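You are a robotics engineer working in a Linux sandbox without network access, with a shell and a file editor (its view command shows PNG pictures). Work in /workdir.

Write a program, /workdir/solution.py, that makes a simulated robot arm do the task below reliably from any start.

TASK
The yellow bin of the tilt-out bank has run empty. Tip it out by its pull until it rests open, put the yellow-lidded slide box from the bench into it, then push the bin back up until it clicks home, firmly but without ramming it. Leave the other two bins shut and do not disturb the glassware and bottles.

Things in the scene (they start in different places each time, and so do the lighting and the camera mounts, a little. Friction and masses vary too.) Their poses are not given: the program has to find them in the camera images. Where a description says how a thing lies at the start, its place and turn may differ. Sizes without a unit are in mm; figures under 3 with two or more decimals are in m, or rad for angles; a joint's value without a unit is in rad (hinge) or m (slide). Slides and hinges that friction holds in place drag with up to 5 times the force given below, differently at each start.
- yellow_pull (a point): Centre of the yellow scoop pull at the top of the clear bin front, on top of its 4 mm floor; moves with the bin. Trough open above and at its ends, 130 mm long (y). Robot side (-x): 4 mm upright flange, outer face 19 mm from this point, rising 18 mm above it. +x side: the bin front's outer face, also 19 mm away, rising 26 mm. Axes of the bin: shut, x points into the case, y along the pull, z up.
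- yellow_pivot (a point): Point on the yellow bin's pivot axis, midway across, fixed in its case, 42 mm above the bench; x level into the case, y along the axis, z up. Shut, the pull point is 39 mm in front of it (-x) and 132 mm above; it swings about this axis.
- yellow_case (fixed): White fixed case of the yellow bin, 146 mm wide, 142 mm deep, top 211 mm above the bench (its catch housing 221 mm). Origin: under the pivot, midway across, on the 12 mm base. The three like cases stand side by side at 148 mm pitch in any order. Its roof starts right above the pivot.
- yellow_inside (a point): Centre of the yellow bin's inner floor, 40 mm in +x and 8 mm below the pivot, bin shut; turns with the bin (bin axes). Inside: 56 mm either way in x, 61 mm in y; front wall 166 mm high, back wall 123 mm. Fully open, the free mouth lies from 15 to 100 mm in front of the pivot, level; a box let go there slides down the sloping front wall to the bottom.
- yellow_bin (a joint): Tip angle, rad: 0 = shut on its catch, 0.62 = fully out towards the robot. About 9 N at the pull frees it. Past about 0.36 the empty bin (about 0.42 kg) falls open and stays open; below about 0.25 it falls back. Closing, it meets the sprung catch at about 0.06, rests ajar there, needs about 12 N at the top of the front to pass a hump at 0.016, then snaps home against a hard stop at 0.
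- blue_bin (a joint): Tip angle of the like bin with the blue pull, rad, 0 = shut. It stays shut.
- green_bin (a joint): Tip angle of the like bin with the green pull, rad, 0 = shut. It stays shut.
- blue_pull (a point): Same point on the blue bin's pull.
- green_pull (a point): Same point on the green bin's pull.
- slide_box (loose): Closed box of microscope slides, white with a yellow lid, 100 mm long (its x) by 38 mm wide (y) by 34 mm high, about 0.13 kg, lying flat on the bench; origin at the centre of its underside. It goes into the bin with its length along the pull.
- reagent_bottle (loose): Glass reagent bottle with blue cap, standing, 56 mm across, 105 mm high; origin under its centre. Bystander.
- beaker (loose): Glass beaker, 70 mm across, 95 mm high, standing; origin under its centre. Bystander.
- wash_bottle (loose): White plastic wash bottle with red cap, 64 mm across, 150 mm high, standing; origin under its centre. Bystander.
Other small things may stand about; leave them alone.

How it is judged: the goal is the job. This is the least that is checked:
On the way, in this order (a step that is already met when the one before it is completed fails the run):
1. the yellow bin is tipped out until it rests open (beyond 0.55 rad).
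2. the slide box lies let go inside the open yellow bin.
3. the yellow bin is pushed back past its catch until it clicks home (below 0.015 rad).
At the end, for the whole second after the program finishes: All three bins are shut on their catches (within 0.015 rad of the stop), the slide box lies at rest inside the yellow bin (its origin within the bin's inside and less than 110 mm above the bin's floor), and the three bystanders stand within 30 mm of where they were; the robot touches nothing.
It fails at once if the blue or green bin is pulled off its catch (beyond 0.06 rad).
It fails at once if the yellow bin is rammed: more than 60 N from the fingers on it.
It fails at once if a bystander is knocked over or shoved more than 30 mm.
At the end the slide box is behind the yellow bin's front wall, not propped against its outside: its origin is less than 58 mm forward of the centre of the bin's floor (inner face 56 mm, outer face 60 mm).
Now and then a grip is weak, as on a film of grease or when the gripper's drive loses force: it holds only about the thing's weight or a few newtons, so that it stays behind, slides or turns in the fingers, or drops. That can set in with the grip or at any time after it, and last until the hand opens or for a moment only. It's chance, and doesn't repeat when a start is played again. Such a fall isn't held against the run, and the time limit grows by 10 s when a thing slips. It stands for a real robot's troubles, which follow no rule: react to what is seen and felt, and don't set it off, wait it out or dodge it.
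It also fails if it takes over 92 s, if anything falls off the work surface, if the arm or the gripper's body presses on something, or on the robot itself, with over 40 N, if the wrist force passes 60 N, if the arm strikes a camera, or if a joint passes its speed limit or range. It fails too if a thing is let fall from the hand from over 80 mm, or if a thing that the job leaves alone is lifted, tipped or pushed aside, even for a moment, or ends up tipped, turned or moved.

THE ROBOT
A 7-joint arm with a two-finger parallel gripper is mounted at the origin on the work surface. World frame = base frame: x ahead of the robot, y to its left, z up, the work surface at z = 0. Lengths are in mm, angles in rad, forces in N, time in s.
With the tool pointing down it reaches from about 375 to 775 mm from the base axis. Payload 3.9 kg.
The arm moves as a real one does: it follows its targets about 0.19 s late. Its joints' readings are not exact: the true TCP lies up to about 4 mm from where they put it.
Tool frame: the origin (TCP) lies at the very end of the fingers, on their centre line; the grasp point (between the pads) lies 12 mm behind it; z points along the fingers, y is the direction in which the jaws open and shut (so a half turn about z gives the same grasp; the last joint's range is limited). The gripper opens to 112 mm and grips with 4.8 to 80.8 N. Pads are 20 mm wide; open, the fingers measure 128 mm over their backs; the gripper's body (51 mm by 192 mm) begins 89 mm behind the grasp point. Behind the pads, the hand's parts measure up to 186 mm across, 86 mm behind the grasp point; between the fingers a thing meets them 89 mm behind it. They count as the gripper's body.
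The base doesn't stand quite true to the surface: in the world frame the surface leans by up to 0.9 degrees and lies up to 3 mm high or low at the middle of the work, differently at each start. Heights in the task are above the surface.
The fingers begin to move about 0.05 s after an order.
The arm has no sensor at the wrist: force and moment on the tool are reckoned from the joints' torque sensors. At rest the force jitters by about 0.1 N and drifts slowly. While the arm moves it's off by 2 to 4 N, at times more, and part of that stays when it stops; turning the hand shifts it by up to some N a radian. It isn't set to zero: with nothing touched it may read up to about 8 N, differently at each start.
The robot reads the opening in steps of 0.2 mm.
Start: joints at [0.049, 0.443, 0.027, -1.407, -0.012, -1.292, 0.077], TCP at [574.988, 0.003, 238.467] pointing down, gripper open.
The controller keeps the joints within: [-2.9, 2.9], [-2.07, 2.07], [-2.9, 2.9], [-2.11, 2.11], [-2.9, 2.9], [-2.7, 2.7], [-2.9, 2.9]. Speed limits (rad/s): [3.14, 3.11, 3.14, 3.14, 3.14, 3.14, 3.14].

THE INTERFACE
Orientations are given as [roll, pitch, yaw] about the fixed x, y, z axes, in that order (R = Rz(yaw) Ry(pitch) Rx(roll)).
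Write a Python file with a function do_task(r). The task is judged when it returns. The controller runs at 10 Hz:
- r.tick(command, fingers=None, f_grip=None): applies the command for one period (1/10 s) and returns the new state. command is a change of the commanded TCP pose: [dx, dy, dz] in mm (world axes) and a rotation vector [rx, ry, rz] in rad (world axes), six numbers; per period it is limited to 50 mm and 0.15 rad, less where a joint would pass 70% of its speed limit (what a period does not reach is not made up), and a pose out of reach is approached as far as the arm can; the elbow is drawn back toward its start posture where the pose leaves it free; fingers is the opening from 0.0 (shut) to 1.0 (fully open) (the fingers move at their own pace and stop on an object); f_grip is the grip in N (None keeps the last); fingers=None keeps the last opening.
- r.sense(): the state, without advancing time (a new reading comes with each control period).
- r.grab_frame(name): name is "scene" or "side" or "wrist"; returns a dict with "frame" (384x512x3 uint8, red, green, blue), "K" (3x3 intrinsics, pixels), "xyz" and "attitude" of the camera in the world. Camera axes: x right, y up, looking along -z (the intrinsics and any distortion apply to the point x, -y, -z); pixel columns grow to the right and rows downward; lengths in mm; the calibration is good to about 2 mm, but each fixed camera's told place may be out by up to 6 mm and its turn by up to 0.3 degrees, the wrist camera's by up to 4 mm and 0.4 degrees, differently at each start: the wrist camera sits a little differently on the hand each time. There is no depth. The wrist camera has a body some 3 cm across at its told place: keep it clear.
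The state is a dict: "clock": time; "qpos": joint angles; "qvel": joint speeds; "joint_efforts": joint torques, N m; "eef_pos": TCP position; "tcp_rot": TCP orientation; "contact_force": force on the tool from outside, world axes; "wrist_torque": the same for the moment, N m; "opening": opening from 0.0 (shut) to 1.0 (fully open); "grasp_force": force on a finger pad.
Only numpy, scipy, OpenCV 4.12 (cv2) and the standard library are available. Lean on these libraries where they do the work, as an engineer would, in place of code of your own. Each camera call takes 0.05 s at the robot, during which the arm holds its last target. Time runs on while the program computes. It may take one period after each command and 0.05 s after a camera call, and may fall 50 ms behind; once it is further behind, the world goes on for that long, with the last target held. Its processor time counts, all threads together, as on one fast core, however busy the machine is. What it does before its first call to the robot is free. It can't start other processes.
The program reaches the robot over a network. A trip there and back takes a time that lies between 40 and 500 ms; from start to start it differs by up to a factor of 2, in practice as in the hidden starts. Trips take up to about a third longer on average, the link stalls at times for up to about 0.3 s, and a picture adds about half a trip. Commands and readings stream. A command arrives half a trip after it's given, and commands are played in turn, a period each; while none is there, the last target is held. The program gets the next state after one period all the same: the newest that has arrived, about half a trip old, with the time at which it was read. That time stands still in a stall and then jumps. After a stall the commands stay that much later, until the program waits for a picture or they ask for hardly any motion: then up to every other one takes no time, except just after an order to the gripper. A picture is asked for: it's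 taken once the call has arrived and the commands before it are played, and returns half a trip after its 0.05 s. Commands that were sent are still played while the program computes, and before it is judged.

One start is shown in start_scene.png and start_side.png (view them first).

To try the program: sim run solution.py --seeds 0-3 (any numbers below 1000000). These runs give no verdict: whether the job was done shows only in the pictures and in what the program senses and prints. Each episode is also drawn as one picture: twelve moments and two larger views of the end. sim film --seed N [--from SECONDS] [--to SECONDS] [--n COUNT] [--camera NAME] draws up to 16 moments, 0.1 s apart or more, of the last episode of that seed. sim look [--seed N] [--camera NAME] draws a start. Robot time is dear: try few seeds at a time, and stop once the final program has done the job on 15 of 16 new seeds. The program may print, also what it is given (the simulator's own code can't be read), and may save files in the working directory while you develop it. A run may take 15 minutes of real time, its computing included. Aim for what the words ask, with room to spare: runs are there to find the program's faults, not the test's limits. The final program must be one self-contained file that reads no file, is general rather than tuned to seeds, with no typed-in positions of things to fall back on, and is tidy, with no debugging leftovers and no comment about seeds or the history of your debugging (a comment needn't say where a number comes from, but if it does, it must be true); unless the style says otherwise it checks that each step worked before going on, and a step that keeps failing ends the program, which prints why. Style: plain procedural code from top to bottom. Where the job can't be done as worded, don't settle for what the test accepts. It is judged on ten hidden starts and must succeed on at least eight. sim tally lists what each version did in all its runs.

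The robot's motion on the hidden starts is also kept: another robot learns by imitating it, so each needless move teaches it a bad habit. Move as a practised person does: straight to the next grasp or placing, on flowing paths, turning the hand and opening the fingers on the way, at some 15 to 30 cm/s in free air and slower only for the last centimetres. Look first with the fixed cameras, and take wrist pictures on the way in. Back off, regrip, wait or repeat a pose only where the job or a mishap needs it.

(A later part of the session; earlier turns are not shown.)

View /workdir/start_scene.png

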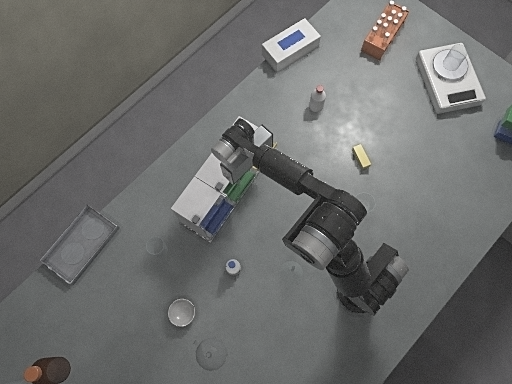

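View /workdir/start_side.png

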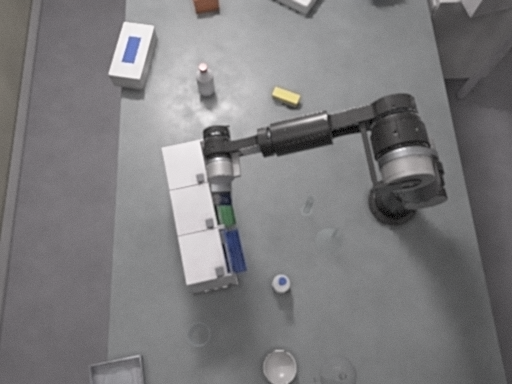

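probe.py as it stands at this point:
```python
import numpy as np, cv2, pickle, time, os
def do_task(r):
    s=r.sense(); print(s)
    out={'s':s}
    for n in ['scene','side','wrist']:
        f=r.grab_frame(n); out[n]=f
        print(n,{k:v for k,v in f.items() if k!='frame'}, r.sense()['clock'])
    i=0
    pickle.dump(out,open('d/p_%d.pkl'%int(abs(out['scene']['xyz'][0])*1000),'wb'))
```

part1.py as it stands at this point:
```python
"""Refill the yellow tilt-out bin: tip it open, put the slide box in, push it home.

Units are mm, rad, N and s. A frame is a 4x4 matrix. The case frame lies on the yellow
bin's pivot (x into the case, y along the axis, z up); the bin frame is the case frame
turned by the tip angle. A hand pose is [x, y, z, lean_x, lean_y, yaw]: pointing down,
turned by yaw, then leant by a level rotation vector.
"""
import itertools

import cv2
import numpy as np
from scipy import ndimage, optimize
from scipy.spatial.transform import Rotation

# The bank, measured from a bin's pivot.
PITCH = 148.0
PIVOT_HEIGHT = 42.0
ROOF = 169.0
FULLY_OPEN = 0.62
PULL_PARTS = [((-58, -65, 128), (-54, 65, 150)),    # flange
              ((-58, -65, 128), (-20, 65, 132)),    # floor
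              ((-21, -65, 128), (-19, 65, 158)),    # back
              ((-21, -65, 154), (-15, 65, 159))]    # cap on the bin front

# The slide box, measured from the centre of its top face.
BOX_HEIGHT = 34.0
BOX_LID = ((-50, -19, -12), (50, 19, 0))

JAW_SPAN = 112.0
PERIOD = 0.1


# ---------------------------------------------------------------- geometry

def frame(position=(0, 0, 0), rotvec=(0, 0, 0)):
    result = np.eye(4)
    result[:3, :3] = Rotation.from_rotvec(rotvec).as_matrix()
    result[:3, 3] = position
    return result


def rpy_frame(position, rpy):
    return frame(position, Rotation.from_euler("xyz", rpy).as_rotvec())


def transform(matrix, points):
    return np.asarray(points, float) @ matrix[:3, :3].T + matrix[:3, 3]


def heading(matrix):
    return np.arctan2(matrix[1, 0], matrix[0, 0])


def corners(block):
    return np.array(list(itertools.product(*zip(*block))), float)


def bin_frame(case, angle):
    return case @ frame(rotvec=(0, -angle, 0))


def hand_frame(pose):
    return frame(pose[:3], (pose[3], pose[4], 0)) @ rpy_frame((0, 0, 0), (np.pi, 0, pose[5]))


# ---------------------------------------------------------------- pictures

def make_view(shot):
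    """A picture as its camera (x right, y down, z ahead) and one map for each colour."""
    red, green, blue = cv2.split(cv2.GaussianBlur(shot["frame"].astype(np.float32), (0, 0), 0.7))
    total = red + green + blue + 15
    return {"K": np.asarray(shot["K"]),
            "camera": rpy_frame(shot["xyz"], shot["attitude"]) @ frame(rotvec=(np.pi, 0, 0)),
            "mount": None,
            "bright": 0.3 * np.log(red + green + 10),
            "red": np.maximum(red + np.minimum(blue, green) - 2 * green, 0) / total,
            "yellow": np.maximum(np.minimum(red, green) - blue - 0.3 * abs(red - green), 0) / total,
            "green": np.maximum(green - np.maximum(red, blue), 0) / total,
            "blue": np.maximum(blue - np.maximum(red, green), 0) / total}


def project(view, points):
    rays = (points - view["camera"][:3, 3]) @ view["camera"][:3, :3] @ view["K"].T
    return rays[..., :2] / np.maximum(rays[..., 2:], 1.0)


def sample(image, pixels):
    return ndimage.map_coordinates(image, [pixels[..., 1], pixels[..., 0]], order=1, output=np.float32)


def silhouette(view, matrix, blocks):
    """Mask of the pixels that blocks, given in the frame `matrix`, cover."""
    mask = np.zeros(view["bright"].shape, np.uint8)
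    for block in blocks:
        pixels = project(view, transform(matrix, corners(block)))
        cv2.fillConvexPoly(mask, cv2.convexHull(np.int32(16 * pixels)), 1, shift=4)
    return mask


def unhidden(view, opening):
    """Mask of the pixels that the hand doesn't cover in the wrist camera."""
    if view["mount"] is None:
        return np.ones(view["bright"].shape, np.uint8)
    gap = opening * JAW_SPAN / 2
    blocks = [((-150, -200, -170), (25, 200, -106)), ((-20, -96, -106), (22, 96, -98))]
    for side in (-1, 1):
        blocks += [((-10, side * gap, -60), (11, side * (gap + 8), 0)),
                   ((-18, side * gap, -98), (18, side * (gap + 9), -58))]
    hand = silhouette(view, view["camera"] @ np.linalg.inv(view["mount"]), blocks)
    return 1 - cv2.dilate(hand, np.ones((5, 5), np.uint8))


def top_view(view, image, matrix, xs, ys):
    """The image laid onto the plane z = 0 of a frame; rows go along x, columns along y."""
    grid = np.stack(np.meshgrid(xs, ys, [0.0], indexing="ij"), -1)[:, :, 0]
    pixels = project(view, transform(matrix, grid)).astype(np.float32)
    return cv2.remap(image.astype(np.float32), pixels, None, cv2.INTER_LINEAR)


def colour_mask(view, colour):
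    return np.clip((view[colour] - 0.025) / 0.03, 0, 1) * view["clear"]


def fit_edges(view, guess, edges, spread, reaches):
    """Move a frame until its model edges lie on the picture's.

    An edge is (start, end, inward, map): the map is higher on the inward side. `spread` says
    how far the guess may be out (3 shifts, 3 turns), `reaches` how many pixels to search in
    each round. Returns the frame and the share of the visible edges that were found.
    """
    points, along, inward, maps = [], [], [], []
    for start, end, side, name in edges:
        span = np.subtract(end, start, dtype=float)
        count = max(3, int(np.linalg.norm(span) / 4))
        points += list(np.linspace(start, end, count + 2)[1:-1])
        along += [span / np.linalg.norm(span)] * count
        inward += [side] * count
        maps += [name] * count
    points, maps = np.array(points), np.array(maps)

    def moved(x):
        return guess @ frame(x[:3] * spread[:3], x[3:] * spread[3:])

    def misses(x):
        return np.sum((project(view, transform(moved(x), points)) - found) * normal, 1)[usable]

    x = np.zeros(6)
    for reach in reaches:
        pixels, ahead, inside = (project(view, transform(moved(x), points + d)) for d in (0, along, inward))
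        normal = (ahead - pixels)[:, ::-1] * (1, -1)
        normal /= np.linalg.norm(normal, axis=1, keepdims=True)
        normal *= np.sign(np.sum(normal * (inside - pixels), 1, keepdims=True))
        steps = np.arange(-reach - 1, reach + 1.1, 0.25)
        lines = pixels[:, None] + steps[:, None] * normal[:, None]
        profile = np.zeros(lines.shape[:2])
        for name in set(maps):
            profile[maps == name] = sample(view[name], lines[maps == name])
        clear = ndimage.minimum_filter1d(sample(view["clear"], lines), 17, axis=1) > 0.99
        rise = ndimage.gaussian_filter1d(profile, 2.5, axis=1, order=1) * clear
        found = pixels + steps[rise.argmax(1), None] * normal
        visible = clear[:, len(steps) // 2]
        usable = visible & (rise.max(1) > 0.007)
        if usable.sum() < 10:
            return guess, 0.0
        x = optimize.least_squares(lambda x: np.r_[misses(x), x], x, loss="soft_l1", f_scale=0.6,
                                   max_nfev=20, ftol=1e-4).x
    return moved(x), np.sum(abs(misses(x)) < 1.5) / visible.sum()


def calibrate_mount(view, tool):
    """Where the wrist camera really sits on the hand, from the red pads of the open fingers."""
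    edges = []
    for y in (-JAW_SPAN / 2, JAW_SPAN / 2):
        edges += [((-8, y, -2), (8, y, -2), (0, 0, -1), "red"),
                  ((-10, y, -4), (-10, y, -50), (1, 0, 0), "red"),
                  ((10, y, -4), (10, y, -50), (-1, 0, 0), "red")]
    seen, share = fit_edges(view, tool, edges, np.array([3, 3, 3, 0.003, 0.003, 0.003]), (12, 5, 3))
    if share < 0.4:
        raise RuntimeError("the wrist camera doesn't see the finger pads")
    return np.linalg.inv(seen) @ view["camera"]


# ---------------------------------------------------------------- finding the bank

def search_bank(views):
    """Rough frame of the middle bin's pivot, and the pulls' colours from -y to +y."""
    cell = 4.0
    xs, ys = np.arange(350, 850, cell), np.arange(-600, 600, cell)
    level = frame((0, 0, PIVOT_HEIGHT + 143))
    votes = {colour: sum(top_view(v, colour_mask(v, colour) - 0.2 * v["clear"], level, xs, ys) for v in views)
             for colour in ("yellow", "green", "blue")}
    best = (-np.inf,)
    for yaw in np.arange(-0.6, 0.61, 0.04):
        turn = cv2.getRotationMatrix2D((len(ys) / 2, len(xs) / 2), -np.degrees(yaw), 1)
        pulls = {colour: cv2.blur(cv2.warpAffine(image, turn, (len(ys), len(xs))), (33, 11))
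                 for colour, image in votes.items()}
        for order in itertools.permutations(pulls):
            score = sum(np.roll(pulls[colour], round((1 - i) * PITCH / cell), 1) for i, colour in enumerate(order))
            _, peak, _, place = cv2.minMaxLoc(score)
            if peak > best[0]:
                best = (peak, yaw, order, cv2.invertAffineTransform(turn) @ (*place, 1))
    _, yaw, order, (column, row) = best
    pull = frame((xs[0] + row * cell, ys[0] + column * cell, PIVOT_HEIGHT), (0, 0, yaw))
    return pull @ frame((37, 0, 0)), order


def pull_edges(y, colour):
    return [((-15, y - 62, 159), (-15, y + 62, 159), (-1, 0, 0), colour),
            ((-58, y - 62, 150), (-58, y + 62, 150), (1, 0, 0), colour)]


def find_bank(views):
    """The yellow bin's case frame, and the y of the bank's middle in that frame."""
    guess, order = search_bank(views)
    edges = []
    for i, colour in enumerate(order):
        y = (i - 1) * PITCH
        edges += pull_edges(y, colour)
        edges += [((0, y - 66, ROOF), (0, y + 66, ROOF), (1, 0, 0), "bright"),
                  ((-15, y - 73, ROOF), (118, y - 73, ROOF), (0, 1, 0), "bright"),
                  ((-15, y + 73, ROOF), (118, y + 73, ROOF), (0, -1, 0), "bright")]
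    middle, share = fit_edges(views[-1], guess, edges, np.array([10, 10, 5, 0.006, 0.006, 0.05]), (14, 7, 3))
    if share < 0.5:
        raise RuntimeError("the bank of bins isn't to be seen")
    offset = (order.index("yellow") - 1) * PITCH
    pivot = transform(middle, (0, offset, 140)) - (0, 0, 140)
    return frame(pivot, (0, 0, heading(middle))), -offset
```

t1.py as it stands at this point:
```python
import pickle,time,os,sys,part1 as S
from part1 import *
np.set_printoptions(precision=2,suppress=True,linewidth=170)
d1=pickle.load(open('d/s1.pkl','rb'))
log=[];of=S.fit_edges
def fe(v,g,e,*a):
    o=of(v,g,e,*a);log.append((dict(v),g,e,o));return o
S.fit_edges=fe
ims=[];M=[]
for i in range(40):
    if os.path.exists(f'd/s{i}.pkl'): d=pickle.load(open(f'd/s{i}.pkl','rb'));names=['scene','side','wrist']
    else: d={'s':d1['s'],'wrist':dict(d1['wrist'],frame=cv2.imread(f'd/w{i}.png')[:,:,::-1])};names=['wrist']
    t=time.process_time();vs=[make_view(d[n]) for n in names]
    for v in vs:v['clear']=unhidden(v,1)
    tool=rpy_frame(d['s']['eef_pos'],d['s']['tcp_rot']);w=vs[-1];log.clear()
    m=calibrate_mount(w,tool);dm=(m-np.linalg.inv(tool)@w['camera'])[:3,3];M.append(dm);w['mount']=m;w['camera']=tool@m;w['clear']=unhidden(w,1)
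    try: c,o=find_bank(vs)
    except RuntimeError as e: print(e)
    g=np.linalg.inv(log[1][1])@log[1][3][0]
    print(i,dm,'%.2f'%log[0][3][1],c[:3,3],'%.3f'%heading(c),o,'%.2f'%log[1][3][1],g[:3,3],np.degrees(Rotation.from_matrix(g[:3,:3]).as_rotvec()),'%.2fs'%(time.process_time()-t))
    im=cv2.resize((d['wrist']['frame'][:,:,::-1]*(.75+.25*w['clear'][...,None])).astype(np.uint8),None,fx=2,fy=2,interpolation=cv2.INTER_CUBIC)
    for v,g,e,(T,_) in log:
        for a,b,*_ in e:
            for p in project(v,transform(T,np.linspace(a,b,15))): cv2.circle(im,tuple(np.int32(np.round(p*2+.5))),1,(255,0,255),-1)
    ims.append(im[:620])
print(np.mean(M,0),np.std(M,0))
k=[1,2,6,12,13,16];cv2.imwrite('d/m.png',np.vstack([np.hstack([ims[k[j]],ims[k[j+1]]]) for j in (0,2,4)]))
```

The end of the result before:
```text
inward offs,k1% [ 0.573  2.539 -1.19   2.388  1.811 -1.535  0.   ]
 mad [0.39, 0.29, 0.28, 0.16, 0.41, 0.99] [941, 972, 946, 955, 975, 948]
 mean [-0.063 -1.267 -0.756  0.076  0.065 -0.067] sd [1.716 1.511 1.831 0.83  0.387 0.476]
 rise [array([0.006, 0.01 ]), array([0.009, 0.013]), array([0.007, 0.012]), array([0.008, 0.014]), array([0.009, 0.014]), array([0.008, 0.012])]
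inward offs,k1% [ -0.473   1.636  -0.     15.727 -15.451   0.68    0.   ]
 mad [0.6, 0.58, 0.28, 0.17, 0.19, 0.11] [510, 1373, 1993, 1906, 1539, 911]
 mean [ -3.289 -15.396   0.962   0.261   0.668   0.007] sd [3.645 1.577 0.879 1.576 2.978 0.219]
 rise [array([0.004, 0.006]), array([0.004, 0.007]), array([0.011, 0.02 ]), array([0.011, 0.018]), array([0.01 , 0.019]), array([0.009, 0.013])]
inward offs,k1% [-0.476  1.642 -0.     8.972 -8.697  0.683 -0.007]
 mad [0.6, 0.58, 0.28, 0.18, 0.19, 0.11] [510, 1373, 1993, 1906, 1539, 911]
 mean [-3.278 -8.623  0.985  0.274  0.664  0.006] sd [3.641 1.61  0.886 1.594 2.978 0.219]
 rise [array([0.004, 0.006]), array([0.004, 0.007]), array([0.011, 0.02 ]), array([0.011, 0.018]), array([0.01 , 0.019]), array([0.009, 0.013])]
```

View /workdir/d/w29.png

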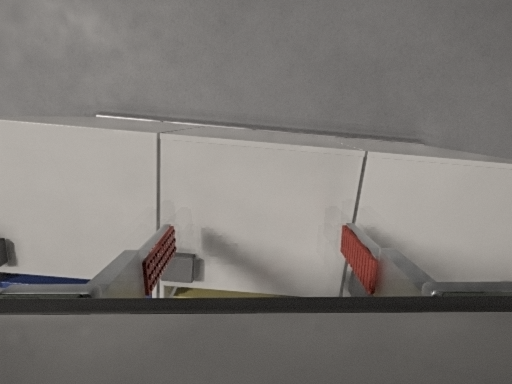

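```bash
cd /workdir; sim run probe.py --seeds 29 >/dev/null; mv d/p_*.pkl d/s29.pkl
sed '/^def run/,$d' t2.py > t3.py; cat >> t3.py <<'E'
O=[]
for v,T,o in B:
    T0=frame(transform(T,(0,0,169)),(0,0,heading(T)))
    off={2:0,3:.15,4:.15,5:.7}
    def TT(p): return T0@frame(p[:3],p[3:]/100)@frame((0,0,-169))
    def rs(p,off): return np.concatenate([((project(v,transform(TT(p),P+off[k]*np.array(s)))-f)*n).sum(1) for k,s,P,f,n,_ in o if k in off]+[[]])
    r=optimize.least_squares(lambda p:np.r_[rs(p,off),p[3:5]*.3],np.zeros(6),loss='soft_l1',f_scale=.3)
    r=optimize.least_squares(lambda p:np.r_[rs(p,off),p[3:5]*.3],r.x,loss='cauchy',f_scale=.3)
    e=[np.median(rs(r.x,{k:0})) if len(rs(r.x,{k:0}))>8 else np.nan for k in (0,1,2,5)]
    O.append(np.r_[T0[0,3],heading(T0),r.x,np.median(abs(r.fun)),e])
O=np.array(O);np.set_printoptions(precision=2);print(O[np.argsort(O[:,0])]);print(np.nanmean(O,0),np.nanstd(O,0))
E
python3 t3.py
```

```text
[[539.84  -0.07   0.06  -0.    -0.11   0.3   -0.54  -0.06   0.1     nan    nan   0.16  -1.03]
 [550.7   -0.05   0.12  -0.01  -0.    -0.58   0.05  -0.02   0.11    nan    nan   0.07  -1.07]
 [555.95   0.05  -0.16  -0.09  -0.16  -0.22  -1.59   0.15   0.09    nan    nan  -0.03  -1.11]
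 [558.12   0.1    0.06  -0.01   0.2    0.39   0.46   0.08   0.11    nan    nan   0.08  -1.1 ]
 [558.41   0.22   0.41   0.07   0.78   1.37   0.09  -0.1    0.12    nan  -3.56   0.3   -1.07]
 [560.26  -0.13  -0.22  -0.13  -0.01  -0.    -0.9    0.13   0.1     nan    nan  -0.07  -1.13]
 [561.36  -0.07  -0.16  -0.06  -0.11   1.94  -0.75   0.1    0.12    nan    nan  -0.17  -1.16]
 [564.18  -0.04   0.06   0.02   0.03   0.47   1.27  -0.08   0.16    nan    nan   0.03  -1.14]
 [574.2   -0.16   0.32   0.06   0.27  -1.1    1.01  -0.07   0.12    nan  -0.78   0.02  -1.13]
 [574.37  -0.1    0.38   0.04   0.11   1.15  -0.19  -0.08   0.1     nan   0.29   0.04  -1.14]
 [574.39   0.02   0.25   0.14  -0.19   1.48  -1.19  -0.21   0.16    nan    nan  -0.14  -1.27]
 [575.32  -0.03   0.33  -0.02  -0.13  -0.21   0.23   0.09   0.14    nan    nan   0.11  -1.2 ]
 [577.4   -0.17   1.17  -0.07   2.54   0.62  -1.1   -0.57   0.17    nan  -2.92   0.16  -1.08]
 [587.2   -0.16  -0.11   0.05  -0.54  -0.62  -0.35   0.11   0.11    nan   2.05  -0.01  -1.26]
 [587.51   0.08  -0.04  -0.02   0.55  -0.5    0.55   0.2    0.14    nan   1.76  -0.1   -1.28]
 [589.27  -0.19   0.79  -0.08  -0.2    0.36  -1.41   0.12   0.12    nan   1.22   1.13  -1.19]
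 [592.39  -0.19   0.05   0.14   1.37  -0.69  -0.89  -0.44   0.13    nan  -3.1    0.03  -1.12]
 [596.81  -0.    -0.15  -0.19   0.82   0.71  -1.59   0.23   0.11    nan  -3.16   0.01    nan]
 [599.15   0.05  -0.07  -0.03  -0.41   0.54  -1.35   0.     0.1     nan   1.27  -0.02  -1.26]
 [602.25  -0.04   0.15  -0.29   2.08   1.26  -0.47   0.41   0.12    nan  -3.51   0.01    nan]
 [610.75  -0.19   0.3   -0.16   2.29   1.16  -0.05  -0.24   0.14    nan  -3.27  -0.    -1.22]
 [617.81   0.07   0.01  -0.04  -0.47  -0.97  -0.84  -0.01   0.09    nan   1.56   0.01    nan]
 [618.7    0.13  -0.3    0.     1.23  -0.77  -0.95   0.03   0.28   4.05  -2.54  -0.      nan]
 [623.08  -0.13   0.35  -0.58   3.     0.49   0.9   -0.58   0.1     nan  -3.39   0.05    nan]
 [628.02  -0.17  -0.13  -0.11   1.04  -0.07   0.9    0.05   0.11   0.6   -3.    -0.02    nan]
 [629.16  -0.08  -0.04  -0.15   2.51   1.04   0.2   -0.12   0.08    nan  -3.45   0.01    nan]
 [630.47  -0.17   0.01  -0.16   2.41   0.79   0.05   0.2    0.1     nan  -3.73   0.01    nan]
 [630.87   0.17   1.23   0.35   8.27  -0.73  -0.5    0.58   0.07    nan  -2.82  -0.01    nan]
 [635.26   0.08  -0.04   0.07   0.7    0.41   0.25  -0.08   0.07   3.84   2.35   0.      nan]
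 [645.27  -0.18   0.05  -0.    -0.55   1.82   0.45  -0.05   0.09  -0.01   2.04   0.04    nan]
 [647.65   0.1   -0.16  -0.05   0.76  -1.81  -0.23   0.2    0.11   0.2   -3.69  -0.03    nan]
 [648.29   0.14   0.19  -0.04   0.05  -0.42   0.08  -0.06   0.12  -0.24  -3.04   0.03    nan]
 [651.18  -0.04   0.17  -0.24  -1.84   0.45   1.44   0.08   0.15   0.74   2.54   0.      nan]
 [653.23  -0.1    0.01   1.61   5.15  -8.54   0.61  -0.32   0.11  -0.    -3.71  -0.05    nan]
 [654.93  -0.18   0.11   0.06   0.46   1.44  -1.21  -0.21   0.13   0.46   0.17  -0.01    nan]
 [656.75  -0.06   0.07  -0.12  -0.82   0.38  -1.05   0.03   0.22   1.12   1.6   -0.01    nan]
 [661.22   0.21   0.02   0.14   0.41  -0.92   1.37  -0.03   0.09  -0.09  -2.43  -0.04    nan]
 [669.01  -0.09  -0.12  -1.17   1.07   0.16   0.32   0.48   0.13   0.37   0.62   0.01    nan]
 [673.56   0.03  -0.2    0.76   1.8    0.35  -0.61  -0.41   0.12   0.1    0.56  -0.05    nan]]
[606.78  -0.03   0.12  -0.01   0.88   0.02  -0.19  -0.01   0.12   0.86  -1.14   0.04  -1.16] [37.89  0.12  0.33  0.37  1.75  1.63  0.84  0.24  0.04  1.37  2.32  0.19  0.07]
```

```bash
cd /workdir; python3 - <<'E'
import re
s=open('part1.py').read()
s=s.replace("    total = red + green + blue + 15\n","    total = cv2.blur(red + green + blue + 15, (41, 41))\n").replace("rise.max(1) > 0.007","rise.max(1) > 0.003")
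open('part1.py','w').write(s)
E
python3 t3.py | cut -c1-120 | tail -24; python3 - <<'E'
import cv2,numpy as np
o=[]
for i,(y,x) in [(1,(120,180)),(17,(190,250)),(13,(90,190)),(5,(140,190))]:
    a=cv2.imread(f'/workdir/d/w{i}.png')[y:y+80,x:x+130];c=cv2.cvtColor(a,cv2.COLOR_BGR2YCrCb).astype(float)
    g=[cv2.cvtColor(np.clip((c[...,k]-128)*3+128,0,255).astype(np.uint8),cv2.COLOR_GRAY2BGR) for k in (1,2)]
    o.append(np.hstack([a]+g))
cv2.imwrite('/workdir/d/m.png',cv2.resize(np.vstack(o),None,fx=4,fy=4,interpolation=0))
E
```

View /workdir/d/m.png

```text
 [592.71  -0.19   0.1    0.06  -0.08  -0.86  -0.74   0.04   0.09    nan   0.75   0.04  -1.21]
 [596.66   0.     0.2    0.02  -0.32   0.65  -1.62  -0.03   0.11    nan   0.53   0.01    nan]
 [599.07   0.05  -0.1    0.02  -0.78   0.54  -1.34   0.18   0.11    nan   0.77  -0.02  -1.25]
 [603.31  -0.04   0.01   0.08  -0.47   1.32  -0.52  -0.01   0.12    nan   0.74  -0.01    nan]
 [611.54  -0.19  -0.03  -0.26  -0.6    1.66  -0.06  -0.25   0.11    nan   0.89   0.01  -1.18]
 [617.74   0.07  -0.07  -0.06  -0.51  -0.85  -0.8    0.11   0.09    nan   0.74  -0.01    nan]
 [619.76   0.14   0.47  -0.07  -0.21  -0.49   0.68   0.16   0.12  -0.49   0.84   0.15    nan]
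 [623.63  -0.14   0.43  -0.08   0.12   0.8    0.87   0.03   0.1     nan   0.39   0.1     nan]
 [628.43  -0.17   0.06  -0.04  -0.34  -0.13   0.81   0.02   0.11  -0.31   0.67   0.01    nan]
 [629.28  -0.08   0.14  -0.15  -0.34   1.47   0.13   0.06   0.09    nan   0.77   0.01    nan]
 [630.76  -0.17   0.06   0.    -0.25   0.91  -0.01  -0.     0.09    nan   0.34   0.    -1.27]
 [632.01   0.17   0.15   0.08   0.61  -0.74  -0.43   0.08   0.07  -0.2    0.33  -0.04    nan]
 [635.06   0.08  -0.1   -0.    -0.48   0.01   0.26  -0.1    0.06  -0.16   0.87   0.02    nan]
 [645.57  -0.19   0.14  -0.02  -0.46   1.83   0.44   0.06   0.11  -0.31   0.99   0.04    nan]
 [647.89   0.1    0.08   0.08  -0.2   -1.84  -0.2   -0.09   0.11  -0.07   0.4   -0.04    nan]
 [649.24   0.14   0.25  -0.03  -0.09  -0.48   0.07  -0.11   0.12  -0.69   0.97   0.03    nan]
 [650.66  -0.04   0.03  -0.02  -1.     0.57   1.53  -0.08   0.14  -0.29   0.86   0.01    nan]
 [653.57  -0.1   -0.02   1.14   1.38  -6.51   0.62  -0.12   0.15  -0.13  -0.34  -0.04    nan]
 [655.18  -0.18   0.11   0.    -0.52   1.42  -1.22   0.03   0.13  -0.51   0.95  -0.02    nan]
 [656.49  -0.06  -0.05  -0.05  -0.39   0.33  -1.02   0.04   0.19   0.06   0.58   0.02    nan]
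 [661.41   0.21   0.06   0.11  -0.48  -0.82   1.33   0.02   0.1   -0.36   0.67  -0.02    nan]
 [668.93  -0.09   0.16  -0.05  -0.47   0.1    0.3    0.11   0.14  -0.59   0.88   0.      nan]
 [673.77   0.03   0.12   0.1   -0.23   0.33  -0.65  -0.09   0.14  -0.36   0.68  -0.02    nan]]
[606.36  -0.03   0.09   0.04  -0.08   0.12  -0.14   0.02   0.14  -0.32   0.57   0.04  -1.15] [39.15  0.12  0.23  0.21  0
```

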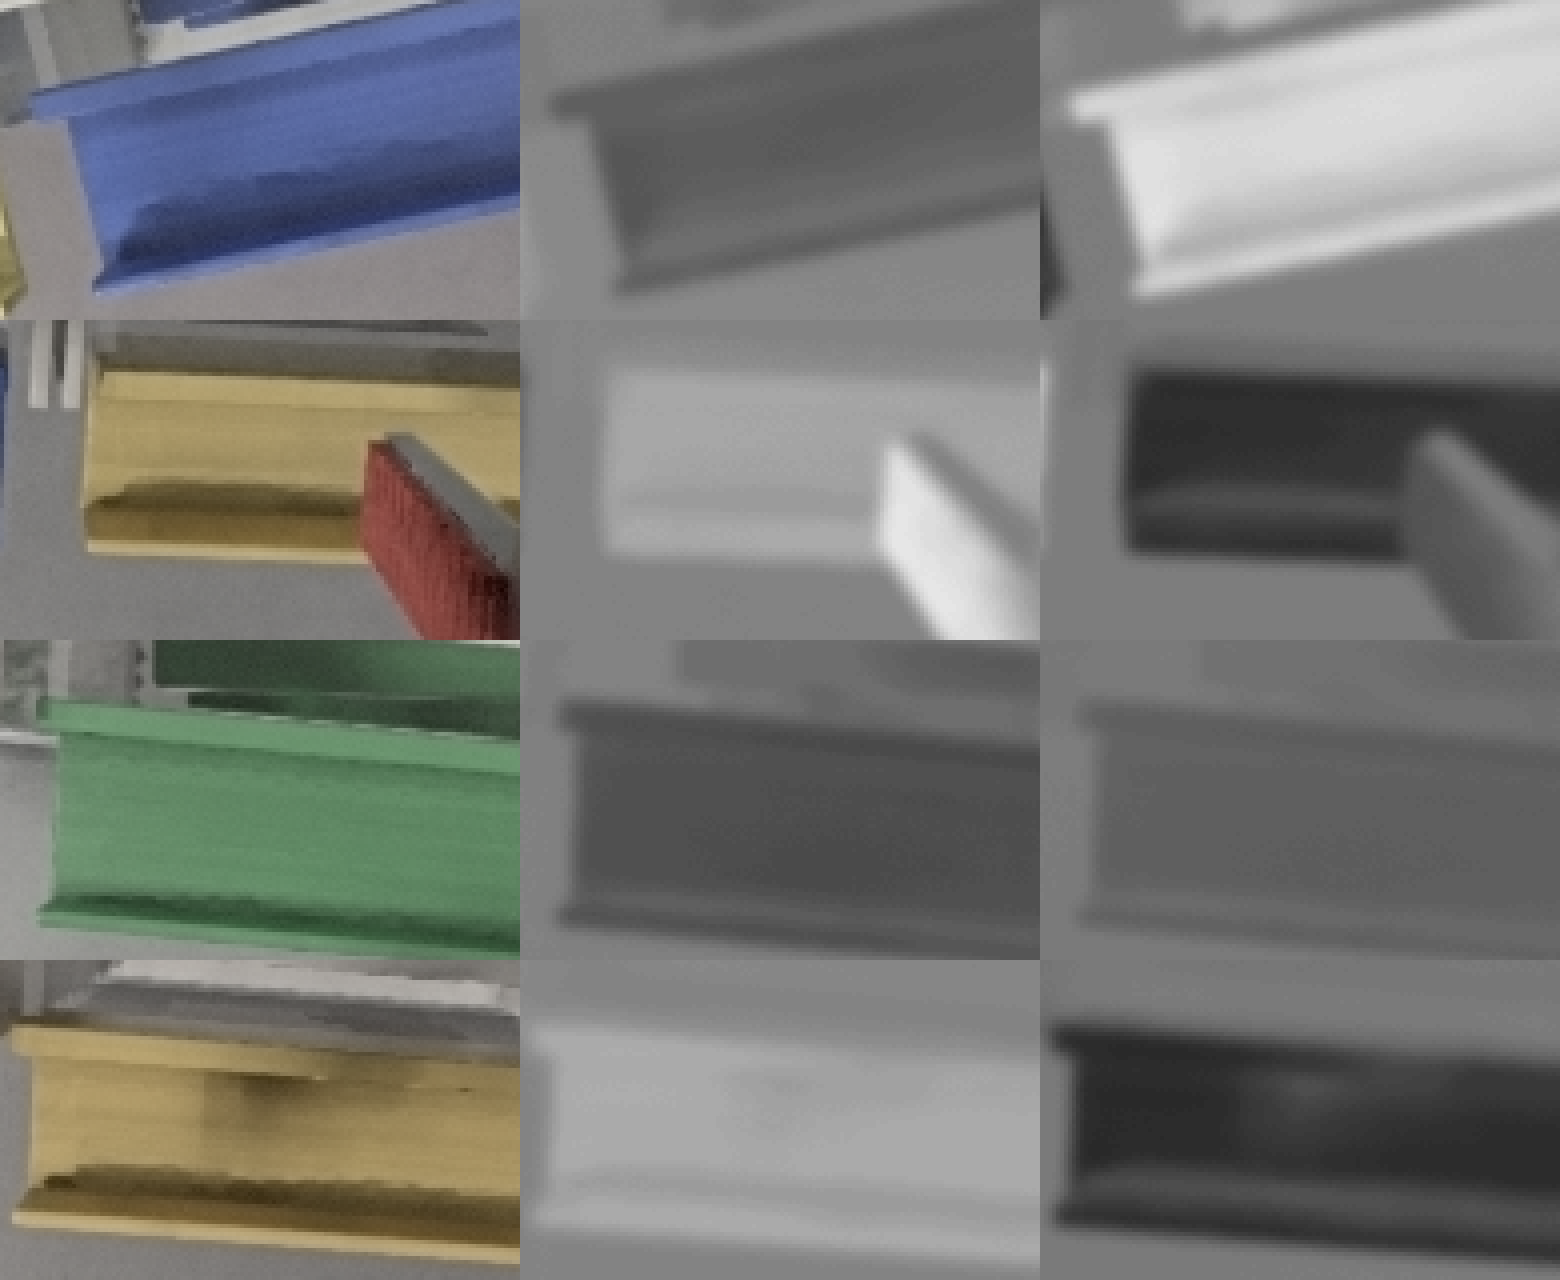

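```bash
cd /workdir; sed '/^def run/,$d' t2.py > t4.py; cat >> t4.py <<'E'
for k in range(6):
    y=-56 if k<3 else 56;C=[]
    for v,T,o in PD:
        _,s,P,f,n,ri=o[k]
        r=np.c_[f,np.ones(len(f))]@np.linalg.inv(v['K']).T;m=np.linalg.inv(tool)@v['camera'];r=r@m[:3,:3].T;X=m[:3,3]+r*((y-m[1,3])/r[:,1])[:,None]
        from scipy.stats import theilslopes as ts
        if k%3==0: a,b=ts(X[:,2],X[:,0])[:2];C.append([b-6*a,b+6*a,np.median(ri)])
        else: a,b=ts(X[:,0],X[:,2])[:2];C.append([b-8*a,b-50*a,np.median(ri)])
    print(k,np.mean(C,0),np.std(C,0),np.min(C,0)[2])
E
python3 t4.py
```

```text
0 [nan nan nan] [nan nan nan] nan
1 [-7.35  -7.548  0.007] [3.126 3.037 0.002] 0.003916541580110788
2 [12.994 13.017  0.008] [2.335 2.288 0.002] 0.004265636671334505
3 [nan nan nan] [nan nan nan] nan
4 [-10.562 -10.679   0.009] [3.123 3.055 0.004] 0.004135113209486008
5 [nan nan nan] [nan nan nan] nan
/workdir/t4.py:39: SmallSampleWarning: One or more sample arguments is too small; all returned values will be NaN. See documentation for sample size requirements.
  if k%3==0: a,b=ts(X[:,2],X[:,0])[:2];C.append([b-6*a,b+6*a,np.median(ri)])
numpy/_core/fromnumeric.py:3860: RuntimeWarning: Mean of empty slice.
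  return _methods._mean(a, axis=axis, dtype=dtype,
numpy/_core/_methods.py:144: RuntimeWarning: invalid value encountered in divide
  ret = ret.dtype.type(ret / rcount)
/workdir/t4.py:40: SmallSampleWarning: One or more sample arguments is too small; all returned values will be NaN. See documentation for sample size requirements.
  else: a,b=ts(X[:,0],X[:,2])[:2];C.append([b-8*a,b-50*a,np.median(ri)])
```

```bash
cd /workdir; sed -i 's|"red": np.maximum|"red": 3 * np.maximum|' part1.py
cat > t4.py <<'E'
import pickle
from part1 import *
exec(open('t2.py').read().split('S.fit_edges=fe')[1].split('B=[]')[0])
np.set_printoptions(precision=2,suppress=True,linewidth=170)
d1=pickle.load(open('d/s1.pkl','rb'));tool=rpy_frame(d1['s']['eef_pos'],d1['s']['tcp_rot'])
V=[make_view(dict(d1['wrist'],frame=cv2.imread(f'd/w{i}.png')[:,:,::-1])) for i in range(40)]
for w in V:w['clear']=unhidden(w,1)
p=np.array([-2,-9,12.5,-2,-9,12.5])
for it in range(5):
    E=[]
    for y,(t,a,b) in zip((-56,56),p.reshape(2,3)): E+=[((-7,y,t),(8,y,t),(0,0,-1),'red'),((a,y,-6),(a,y,-50),(1,0,0),'red'),((b,y,-10),(b,y,-50),(-1,0,0),'red')]
    R=[];D=[]
    for v in V:
        T,sh=fit_edges(v,tool,E,np.array([3,3,3,.003,.003,.003]),(12,5,3));r_=[]
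        for k,e in enumerate(E):
            P,f,n,_=meas(v,T,e,5);m=np.linalg.inv(T)@v['camera'];r=np.c_[f,np.ones(len(f))]@np.linalg.inv(v['K']).T@m[:3,:3].T;X=m[:3,3]+r*((e[0][1]-m[1,3])/r[:,1])[:,None]
            r_.append(np.median(X[:,0 if k%3 else 2]))
        R.append(r_);D.append(np.r_[(np.linalg.inv(tool)@T)[:3,3],sh])
    R=np.array(R);D=np.array(D);print(p,R.mean(0),R.std(0),D.mean(0),D.std(0),D[:,3].min(),np.sort(np.linalg.norm(D[:,:3],axis=1))[-3:])
    d=D.mean(0);p=R.mean(0)+np.array([d[2],d[0],d[0]]*2)
E
python3 t4.py
```

```text
[-2.  -9.  12.5 -2.  -9.  12.5] [-1.98 -8.58 12.24 -2.06 -8.75 12.38] [0.68 0.46 0.29 0.66 0.43 0.3 ] [-0.4  -0.97 -1.21  0.98] [1.74 1.51 1.76 0.04] 0.7916666666666666 [4.89 5.18 5.64]
[-3.19 -8.98 11.84 -3.26 -9.15 11.98] [-3.11 -8.96 11.85 -3.25 -9.14 11.99] [0.64 0.42 0.3  0.67 0.42 0.3 ] [-0.02 -0.99 -0.06  1.  ] [1.76 1.51 1.7  0.02] 0.9166666666666666 [4.57 5.   5.38]
[-3.17 -8.98 11.83 -3.31 -9.15 11.97] [-3.1  -8.97 11.83 -3.29 -9.15 11.98] [0.65 0.42 0.29 0.68 0.42 0.3 ] [-0.01 -0.99 -0.04  1.  ] [1.76 1.51 1.7  0.01] 0.9583333333333334 [4.55 5.01 5.39]
[-3.14 -8.98 11.82 -3.32 -9.16 11.98] [-3.08 -8.97 11.83 -3.3  -9.14 11.98] [0.68 0.42 0.3  0.68 0.42 0.3 ] [-0.01 -0.99 -0.05  1.  ] [1.76 1.51 1.7  0.01] 0.9375 [4.55 5.01 5.39]
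[-3.13 -8.98 11.82 -3.35 -9.15 11.98] [-3.07 -8.98 11.82 -3.33 -9.14 11.98] [0.66 0.42 0.3  0.66 0.41 0.3 ] [-0.01 -1.   -0.03  1.  ] [1.76 1.51 1.71 0.01] 0.9583333333333334 [4.56 5.01 5.38]
```

```bash
cd /workdir; python3 - <<'E'
s=open('part1.py').read()
s=s[:s.index('def pull_edges')]
s=s.replace('''[((-8, y, -2), (8, y, -2), (0, 0, -1), "red"),
                  ((-10, y, -4), (-10, y, -50), (1, 0, 0), "red"),
                  ((10, y, -4), (10, y, -50), (-1, 0, 0), "red")]''','''[((-7, y, -3), (8, y, -3), (0, 0, -1), "red"),
                  ((-9, y, -6), (-9, y, -50), (1, 0, 0), "red"),
                  ((12, y, -10), (12, y, -50), (-1, 0, 0), "red")]''')
s=s.replace('((-150, -200, -170), (25, 200, -106))','((-150, -200, -125), (21, 200, -106))')
a=s.index('PULL_PARTS');b=s.index('# ------')
s=s[:a]+'''PULL = [((-58, -65, 128), (-20, 65, 150)),      # the trough, as a block between two corners
        ((-21, -65, 150), (-15, 65, 159))]      # its cap on the bin's front wall
BIN = ((-20, -65, -12), (100, 65, 158))

# The slide box, measured from the centre of its top face.
BOX_HEIGHT = 34.0
BOX_LID = ((-50, -19, -12), (50, 19, 0))
BOX_FACE = ((-50, -18, 0), (50, 18, 0))         # what is on top when it has tumbled
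GRIP_DEPTH = 21.0

# The hand, in the tool frame.
JAW_SPAN = 112.0
JAWS_READY = 0.58
GRIP = 35.0
HAND = [((-15, -41, -98), (15, 41, 0)), ((-26, -96, -190), (26, 96, -98)), ((-45, -45, -280), (95, 45, -170))]

PERIOD = 0.1
FAST, BRISK, SLOW = 280.0, 160.0, 80.0
ACCELERATION = 800.0
TURN_LEVER = 220.0                              # path length that one rad of turning counts as


'''+s[b:]
s+='''def fit_bank(view, guess, order, spread, reaches):
    """Fit the middle bin's pivot frame to the roofs and the shut pulls."""
    edges = []
    for i, colour in enumerate(order):
        y = (i - 1) * PITCH
        edges += [((-58, y - 62, 150), (-58, y + 62, 150), (1, 0, 0), colour),
                  ((0, y - 66, ROOF), (0, y + 66, ROOF), (1, 0, 0), "bright"),
                  ((121, y - 66, ROOF), (121, y + 66, ROOF), (-1, 0, 0), "bright"),
                  ((-15, y - 73, ROOF), (118, y - 73, ROOF), (0, 1, 0), "bright"),
                  ((-15, y + 73, ROOF), (118, y + 73, ROOF), (0, -1, 0), "bright")]
    return fit_edges(view, guess, edges, np.array(spread), reaches)


def describe_bank(middle, order):
    pivot = transform(middle, (0, (order.index("yellow") - 1) * PITCH, 140)) - (0, 0, 140)
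    return {"middle": middle, "order": order, "case": frame(pivot, (0, 0, heading(middle)))}


def bank_solids(bank, angle):
    """The bank as (frame, block) pairs, with the yellow bin tipped by `angle`."""
    tipped = bin_frame(bank["case"], angle)
    return [(bank["middle"], ((-22, -222, -PIVOT_HEIGHT), (122, 222, ROOF + 10))),
            (bank["middle"], ((-58, -213, 128), (-20, 213, 159))),
            (tipped, BIN), (tipped, PULL[0])]


def outline(view, matrix, blocks, name):
    """The edges that bound the blocks' silhouette, for fit_edges."""
    points = np.vstack([corners(block) for block in blocks])
    pixels = project(view, transform(matrix, points)).astype(np.float32)
    ring = points[cv2.convexHull(pixels, returnPoints=False)[:, 0]]
    return [(a, b, 0.1 * (points.mean(0) - (a + b) / 2), name)
            for a, b in zip(ring, np.roll(ring, 1, 0)) if np.linalg.norm(a - b) > 30]


def measure_tip(view, case):
    """The yellow bin's tip angle, from where its pull is seen."""
    spots = np.array(list(itertools.product((-57, -48, -39, -30, -20), np.linspace(-60, 60, 13), [150])))

    def yellowness(angle):
        pixels = project(view, transform(bin_frame(case, angle), spots))
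        return sample(mask, pixels).sum() / (sample(view["clear"], pixels).sum() + 2)

    mask = colour_mask(view, "yellow") + view["yellow"] * view["clear"]
    guess = bin_frame(case, max(np.arange(0, FULLY_OPEN + 0.01, 0.02), key=yellowness))
    edges = [edge for edge in outline(view, guess, PULL, "yellow") if edge[0][1] != edge[1][1]]
    seen, share = fit_edges(view, guess, edges, np.array([0, 0, 0, 0, 0.1, 0]), (10, 4))
    relative = np.linalg.inv(case) @ seen
    return np.arctan2(relative[2, 0], relative[0, 0])


# ---------------------------------------------------------------- finding loose things

CELL = 4.0
BENCH_XS, BENCH_YS = np.arange(100, 820, CELL), np.arange(-700, 700, CELL)
BENCH = np.stack(np.meshgrid(BENCH_XS, BENCH_YS, indexing="ij"), -1)


def bench_map(view, image, height, solids):
    """The image laid out at a height over the bench, blank where the hand or a solid is seen."""
    covered = sum(silhouette(view, matrix, [block]) for matrix, block in solids)
    free = view["clear"] * (cv2.dilate(covered, np.ones((7, 7), np.uint8)) == 0)
    return top_view(view, image * free, frame((0, 0, height)), BENCH_XS, BENCH_YS)


def find_bottles(views, solids, hand_position):
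    """The two bottles as (frame, block) pairs, found by their caps."""
    bottles = []
    off_the_pads = np.linalg.norm(BENCH - hand_position[:2], axis=2) > 130
    for colour, level, radius, height in (("red", 0.2, 32, 150), ("blue", 0.06, 28, 105)):
        caps = np.max([bench_map(view, view[colour], height - 5, solids) for view in views], 0)
        _, _, stats, centres = cv2.connectedComponentsWithStats(np.uint8((caps > level) & off_the_pads))
        for (column, row), area in zip(centres[1:], stats[1:, cv2.CC_STAT_AREA]):
            if area > 12:
                bottles.append((frame((BENCH_XS[0] + row * CELL, BENCH_YS[0] + column * CELL, 0)),
                                ((-radius, -radius, 0), (radius, radius, height))))
    return bottles


def best_rectangle(image):
    """The box-sized patch of a bench map that stands out most on all sides: its frame and contrast."""
    x, y = np.mgrid[-17:18, -17:18] * CELL
    in_reach = abs(np.linalg.norm(BENCH, axis=2) - 520) < 260
    best = (-np.inf,)
    for yaw in np.arange(16) * np.pi / 16:
        along, across = x * np.cos(yaw) + y * np.sin(yaw), y * np.cos(yaw) - x * np.sin(yaw)
        zones = [(abs(along) < 48) & (abs(across) < 16),
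                 (abs(along) < 48) & (abs(across - 28) < 6), (abs(along) < 48) & (abs(across + 28) < 6),
                 (abs(abs(along) - 59) < 6) & (abs(across) < 16)]
        inner, *outer = (cv2.filter2D(image, -1, np.float32(zone / zone.sum())) for zone in zones)
        _, peak, _, (column, row) = cv2.minMaxLoc((inner - np.max(outer, 0)) * in_reach)
        if peak > best[0]:
            best = (peak, frame((BENCH_XS[row], BENCH_YS[column], BOX_HEIGHT), (0, 0, yaw)))
    return best[1], best[0]


def search_box(views, solids):
    """Rough frame of the box's top face, or None."""
    lid = np.max([bench_map(view, view["yellow"], BOX_HEIGHT, solids) for view in views], 0)
    box, contrast = best_rectangle(lid)
    return box if contrast > 0.015 else None


def fit_box(view, guess):
    spread = np.array([10, 10, 4, 0.003, 0.003, 0.2])
    box, share = fit_edges(view, guess, outline(view, guess, [BOX_LID], "yellow"), spread, (14, 6, 3))
    return box if share > 0.6 else None


# ---------------------------------------------------------------- moving

def look(r, arm, name):
    view = make_view(r.grab_frame(name))
    if name == "wrist":
        view["camera"] = view["camera"] @ arm["mount_error"]
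        view["mount"] = arm["mount"]
    view["clear"] = unhidden(view, r.sense()["opening"])
    return view


def path_length(change):
    return np.maximum(np.linalg.norm(change[..., :3], axis=-1), TURN_LEVER * np.linalg.norm(change[..., 3:], axis=-1))


def plan_path(start, legs):
    """One pose per period along legs of (pose, speed, radius by which its corner is rounded)."""
    poses, speeds = [start], [0.0]
    for i, (pose, speed, radius) in enumerate(legs):
        onward, onward_speed, _ = legs[min(i + 1, len(legs) - 1)]
        back, ahead = poses[-1] - pose, onward - pose
        enter = pose + back * min(1.0, radius / (path_length(back) + 1e-6))
        leave = pose + ahead * min(0.5, radius / (path_length(ahead) + 1e-6))
        t = np.linspace(0, 1, 31)[1:, None]
        poses += [*(poses[-1] + t * (enter - poses[-1])), *((1 - t) ** 2 * enter + 2 * t * (1 - t) * pose + t ** 2 * leave)]
        speeds += [*np.full(30, speed), *np.linspace(speed, onward_speed, 30)]
    poses = np.array(poses)
    speeds[-1] = 0.0
    steps = path_length(np.diff(poses, axis=0)) + 1e-6
    way = np.r_[0, np.cumsum(steps)]
    speeds = np.sqrt(np.min(np.square(speeds) + 2 * ACCELERATION * abs(way[:, None] - way), 1))
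    times = np.r_[0, np.cumsum(2 * steps / (speeds[1:] + speeds[:-1]))]
    ticks = np.linspace(0, times[-1], int(np.ceil(times[-1] / PERIOD)) + 1)[1:]
    return np.column_stack([np.interp(ticks, times, column) for column in poses.T])


def step(r, arm, pose, fingers=None):
    turn = hand_frame(pose)[:3, :3] @ hand_frame(arm["pose"])[:3, :3].T
    command = np.r_[pose[:3] - arm["pose"][:3], Rotation.from_matrix(turn).as_rotvec()]
    arm["pose"] = pose
    return r.tick(command, fingers=fingers, f_grip=None if fingers is None else GRIP)


def hold(r, arm, periods):
    for _ in range(periods):
        step(r, arm, arm["pose"])
    return r.sense()


def move(r, arm, legs, fingers=None, force_limit=20.0, until=None):
    """Follow the legs. False if `until` came true, or if the hand met something and backed off."""
    resting_force = r.sense()["contact_force"]
    trail = [arm["pose"]]
    for pose in plan_path(arm["pose"], legs):
        state = step(r, arm, pose, fingers if len(trail) == 1 else None)
        if np.linalg.norm(state["contact_force"] - resting_force) > force_limit:
            for earlier in trail[:-8:-1]:
                step(r, arm, earlier)
            return False
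        if until is not None and until(state):
            return False
        trail.append(pose)
    return True


def bin_pose(case, angle, point, lean, turn):
    """TCP at a point of the bin tipped by `angle`; the hand leans away from the case and is turned from its x."""
    return np.r_[transform(bin_frame(case, angle), point), -lean * case[:2, 1], heading(case) + turn]


def backed(pose, distance):
    """The pose drawn back along the fingers."""
    return np.r_[transform(hand_frame(pose), (0, 0, -distance)), pose[3:]]


def at_height(pose, z):
    return np.r_[pose[:2], z, pose[3:]]


def clearance(pose, solids):
    points = transform(hand_frame(pose), HAND_POINTS)
    gaps = []
    for matrix, (low, high) in solids:
        local = (points - matrix[:3, 3]) @ matrix[:3, :3]
        outside = np.maximum(low - local, local - high)
        gaps.append(np.min(np.linalg.norm(np.maximum(outside, 0), axis=1) + np.minimum(outside.max(1), 0)))
    return min(gaps)


HAND_POINTS = np.vstack([list(itertools.product(*np.linspace(*block, 5).T)) for block in HAND])


def plan_grasp(box, case, solids):
    """The plainest grasp across the box's width that leaves the hand room."""
    yaw = (heading(box) - heading(case) + np.pi / 2) % np.pi - np.pi / 2
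    options = []
    for turn, lean, shift in itertools.product((yaw, yaw - np.copysign(np.pi, yaw)),
                                               np.arange(-5, 6) * 0.1, (0, -12, 12, -24, 24)):
        if abs(turn + heading(case) - np.arctan2(box[1, 3], box[0, 3])) < 2.6:
            options.append((10 * abs(turn) + 60 * abs(lean) + 0.8 * abs(shift), turn, lean, shift))
    best = (-np.inf,)
    for _, turn, lean, shift in sorted(options):
        pose = np.r_[transform(box, (shift, 0, -BOX_HEIGHT / 2)), lean * box[:2, 0], heading(case) + turn]
        pose = backed(pose, BOX_HEIGHT / 2 - GRIP_DEPTH)
        room = min(clearance(backed(pose, distance), solids) for distance in (0, 60))
        if room > best[0]:
            best = (room, pose, shift)
        if room > 14:
            break
    if best[0] < 4:
        raise RuntimeError("there is no room for the hand around the slide box")
    return best[1:]


# ---------------------------------------------------------------- the job

def survey(r):
    views = [make_view(r.grab_frame(name)) for name in ("scene", "side", "wrist")]
    for view in views:
        view["clear"] = unhidden(view, 1.0)
    state, wrist = r.sense(), views[-1]
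    tool = rpy_frame(state["eef_pos"], state["tcp_rot"])
    mount = calibrate_mount(wrist, tool)
    arm = {"pose": np.r_[state["eef_pos"], 0, 0, heading(tool)], "mount": mount,
           "mount_error": np.linalg.inv(wrist["camera"]) @ tool @ mount}
    wrist.update(camera=tool @ mount, mount=mount)
    wrist["clear"] = unhidden(wrist, 1.0)
    guess, order = search_bank(views)
    middle, share = fit_bank(wrist, guess, order, (10, 10, 4, 0.004, 0.004, 0.05), (14, 7, 3))
    bank = describe_bank(middle if share > 0.5 else guess, order)
    solids = bank_solids(bank, 0)
    return arm, bank, search_box(views, solids), find_bottles(views[:2], solids, arm["pose"])


def approach_pull(r, arm, bank):
    above = bin_pose(bank["case"], 0, (-45, 0, 0), 0, 0)
    move(r, arm, [(at_height(above, arm["pose"][2]), FAST, 0)], JAWS_READY)
    for _ in range(3):
        middle, share = fit_bank(look(r, arm, "wrist"), bank["middle"], bank["order"],
                                 (5, 5, 1.5, 0.002, 0.002, 0.03), (12, 5, 3))
        if share > 0.5:
            return describe_bank(middle, bank["order"])
    raise RuntimeError("the wrist camera doesn't find the bank of bins")


def open_bin(r, arm, case):
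    angle = 0.0
    for _ in range(3):
        hooked = bin_pose(case, angle, (-38, 0, 138), 0.5 * angle, 0)
        if move(r, arm, [(backed(hooked, 30), BRISK, 10), (hooked, SLOW, 0)]):
            arc = [(bin_pose(case, a, (-41, 0, 138), 0.5 * a, 0), 50 if a < 0.12 else 120, 6)
                   for a in np.linspace(angle, 0.58, 12)[1:]]
            move(r, arm, arc + [(bin_pose(case, FULLY_OPEN, (-33, 0, 190), 0.25, 0), BRISK, 0)], force_limit=35)
        angle = measure_tip(look(r, arm, "wrist"), case)
        print("tip", angle)
        if angle > 0.56:
            return
    raise RuntimeError("the yellow bin doesn't stay open")


def holding(state):
    return 28 < state["opening"] * JAW_SPAN < 46


def pick_box(r, arm, case, box, solids):
    grasp, shift = plan_grasp(box, case, solids)
    over = case[2, 3] + ROOF + 10
    move(r, arm, [(at_height(arm["pose"], over), FAST, 50), (at_height(backed(grasp, 150), over), FAST, 110),
                  (backed(grasp, 75), FAST, 0)], JAWS_READY)
    view = look(r, arm, "wrist")
    box = fit_box(view, box)
    grasp, shift = plan_grasp(box, case, solids)
    move(r, arm, [(backed(grasp, 30), BRISK, 10), (grasp, SLOW, 0)])
    hold(r, arm, 1)
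    step(r, arm, grasp, 0.0)
    for _ in range(15):
        if hold(r, arm, 1)["grasp_force"] > 0.5 * GRIP:
            break
    return shift


def place_box(r, arm, case, shift):
    turn = np.copysign(np.pi / 2, arm["pose"][5] - heading(case))
    y = shift * np.sign(turn)
    lean = 0.4
    low = bin_pose(case, lean, (8, y, 66), lean, turn)
    entry = backed(low, 130)
    move(r, arm, [(at_height(backed(arm["pose"], 150), entry[2] + 15), FAST, 60), (entry, FAST, 0)])
    look(r, arm, "wrist")
    move(r, arm, [(backed(low, 20), BRISK, 0), (low, SLOW, 0)])
    hold(r, arm, 1)
    step(r, arm, low, 0.44)
    hold(r, arm, 3)
    move(r, arm, [(backed(low, 112), FAST, 0)])
    look(r, arm, "wrist")
    return turn


def close_bin(r, arm, case, turn):
    def pushing(angle, gap=0.0):
        edge = transform(bin_frame(np.eye(4), angle), (-58, 0, 150))
        return bin_pose(case, 0, edge - (8 + gap, 0, 13), 0, turn)

    start = pushing(FULLY_OPEN, 10)
    legs = [(at_height(start, arm["pose"][2] - 15), FAST, 30), (start, BRISK, 8)]
    legs += [(pushing(a), 100, 6) for a in np.linspace(FULLY_OPEN, 0.09, 10)]
    move(r, arm, legs, 0.0)
    rest = hold(r, arm, 3)["contact_force"]
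    move(r, arm, [(pushing(0, -8), 6, 0)], force_limit=45,
         until=lambda state: (rest - state["contact_force"]) @ case[:3, 0] > 22)
    move(r, arm, [(pushing(0, 12), SLOW, 8), (backed(pushing(0, 15), 50), BRISK, 0)], JAWS_READY)
    print("tip", measure_tip(look(r, arm, "wrist"), case))


def do_task(r):
    arm, bank, box, bottles = survey(r)
    bank = approach_pull(r, arm, bank)
    case = bank["case"]
    open_bin(r, arm, case)
    shift = pick_box(r, arm, case, box, bank_solids(bank, FULLY_OPEN) + bottles)
    turn = place_box(r, arm, case, shift)
    close_bin(r, arm, case, turn)
'''
open('solution.py','w').write(s)
E
cat > wrap.py <<'E'

import pickle as _pk, traceback as _tb, sys as _sys
np.set_printoptions(precision=2,suppress=True,linewidth=170)
_do=do_task;_fe=fit_edges;_L={'t':[],'p':[],'f':[]}
def fit_edges(v,g,e,*a):
    o=_fe(v,g,e,*a);n=_sys._getframe(1).f_code.co_name
    _L['f'].append((len(_L['p'])-1,n,v['camera'].copy(),e,o[0],o[1]))
    return o
class _R:
    def __init__(s,r): s.r=r
    def sense(s): return s.r.sense()
    def tick(s,c,fingers=None,f_grip=None):
        f=_sys._getframe(1)
        while f.f_code.co_name in('step','move','hold'): f=f.f_back
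        if '_hook' in globals(): c,fingers,f_grip=_hook(f.f_code.co_name,s.r.sense(),c,fingers,f_grip)
        st=s.r.tick(c,fingers=fingers,f_grip=f_grip);_L['t'].append((f.f_code.co_name,np.array(c),fingers,st));return st
    def grab_frame(s,n):
        f=s.r.grab_frame(n);_L['p'].append((n,f,s.r.sense()));return f
def do_task(r):
    try: _do(_R(r))
    except Exception: print(_tb.format_exc())
    finally:
        n='d/r%d.pkl'%int(_L['p'][0][1]['xyz'][0]*1000);_pk.dump(_L,open(n,'wb'));print(n,' '.join('%s:%.2f'%(f[1][:9],f[5]) for f in _L['f']))
E
cat > t5.py <<'E'
import pickle,time
from solution import *
np.set_printoptions(precision=2,suppress=True,linewidth=170)
for i in [0,1,2,3,8,11,16,18,29]:
    d=pickle.load(open(f'd/s{i}.pkl','rb'))
    class R:
        sense=lambda s:d['s']
        grab_frame=lambda s,n:d[n]
    t=time.process_time();arm,bank,box,bot=survey(R());t=time.process_time()-t
    so=bank_solids(bank,.62)+bot;g,sh=plan_grasp(box,bank['case'],so)
    print(i,'%.2f'%t,bank['case'][:3,3],bank['order'],'box',box[:2,3],'%.2f'%heading(box),g[3:],sh,'room %.0f'%clearance(g,so),[(*b[0][:2,3].round().tolist(),b[1][1][2]) for b in bot])
E
python3 t5.py
```

```text
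0 0.29 [ 584.03 -134.69   45.29] ('yellow', 'green', 'blue') box [368. 288.] 0.00 [ 0.  0. -0.] 0 room 134 [(691.0, -478.0, 150), (341.0, -339.0, 105)]
1 0.28 [630.77 135.2   41.54] ('green', 'blue', 'yellow') box [ 448. -300.] 1.57 [0.   0.   1.57] 0 room 116 [(640.0, -467.0, 150), (353.0, 281.0, 105)]
2 0.28 [608.1  -67.65  43.34] ('yellow', 'blue', 'green') box [364. 408.] 1.37 [0.   0.   1.37] 0 room 171 [(693.0, -486.0, 150), (371.0, -279.0, 105)]
3 0.27 [593.54 121.66  41.75] ('blue', 'green', 'yellow') box [ 448. -296.] 1.77 [-0.    0.   -1.37] 0 room 19 [(659.0, -494.0, 150), (416.0, 264.0, 105)]
8 0.28 [670.85 -39.69  42.7 ] ('yellow', 'green', 'blue') box [ 508. -392.] 2.36 [-0.    0.   -0.79] 0 room 36 [(637.0, -478.0, 150), (381.0, 303.0, 105)]
11 0.28 [ 566.06 -258.04   43.6 ] ('yellow', 'blue', 'green') box [ 396. -264.] 0.00 [ 0.    0.   -3.14] -12 room 18 [(650.0, -527.0, 150), (392.0, 289.0, 105)]
16 0.27 [552.44 103.96  44.88] ('green', 'yellow', 'blue') box [ 404. -344.] 2.75 [-0.    0.   -0.39] 0 room 146 [(658.0, -458.0, 150), (376.0, 378.0, 105)]
18 0.29 [580.31  -3.91  47.27] ('green', 'yellow', 'blue') box [464. 188.] 0.20 [-0.39 -0.08  0.2 ] 0 room 15 [(670.0, -468.0, 150), (407.0, -300.0, 105)]
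29 0.28 [524.36   6.91  46.73] ('green', 'yellow', 'blue') box [ 448. -348.] 1.77 [-0.    0.   -1.37] 0 room 80 [(663.0, -449.0, 150), (339.0, 362.0, 105)]
```

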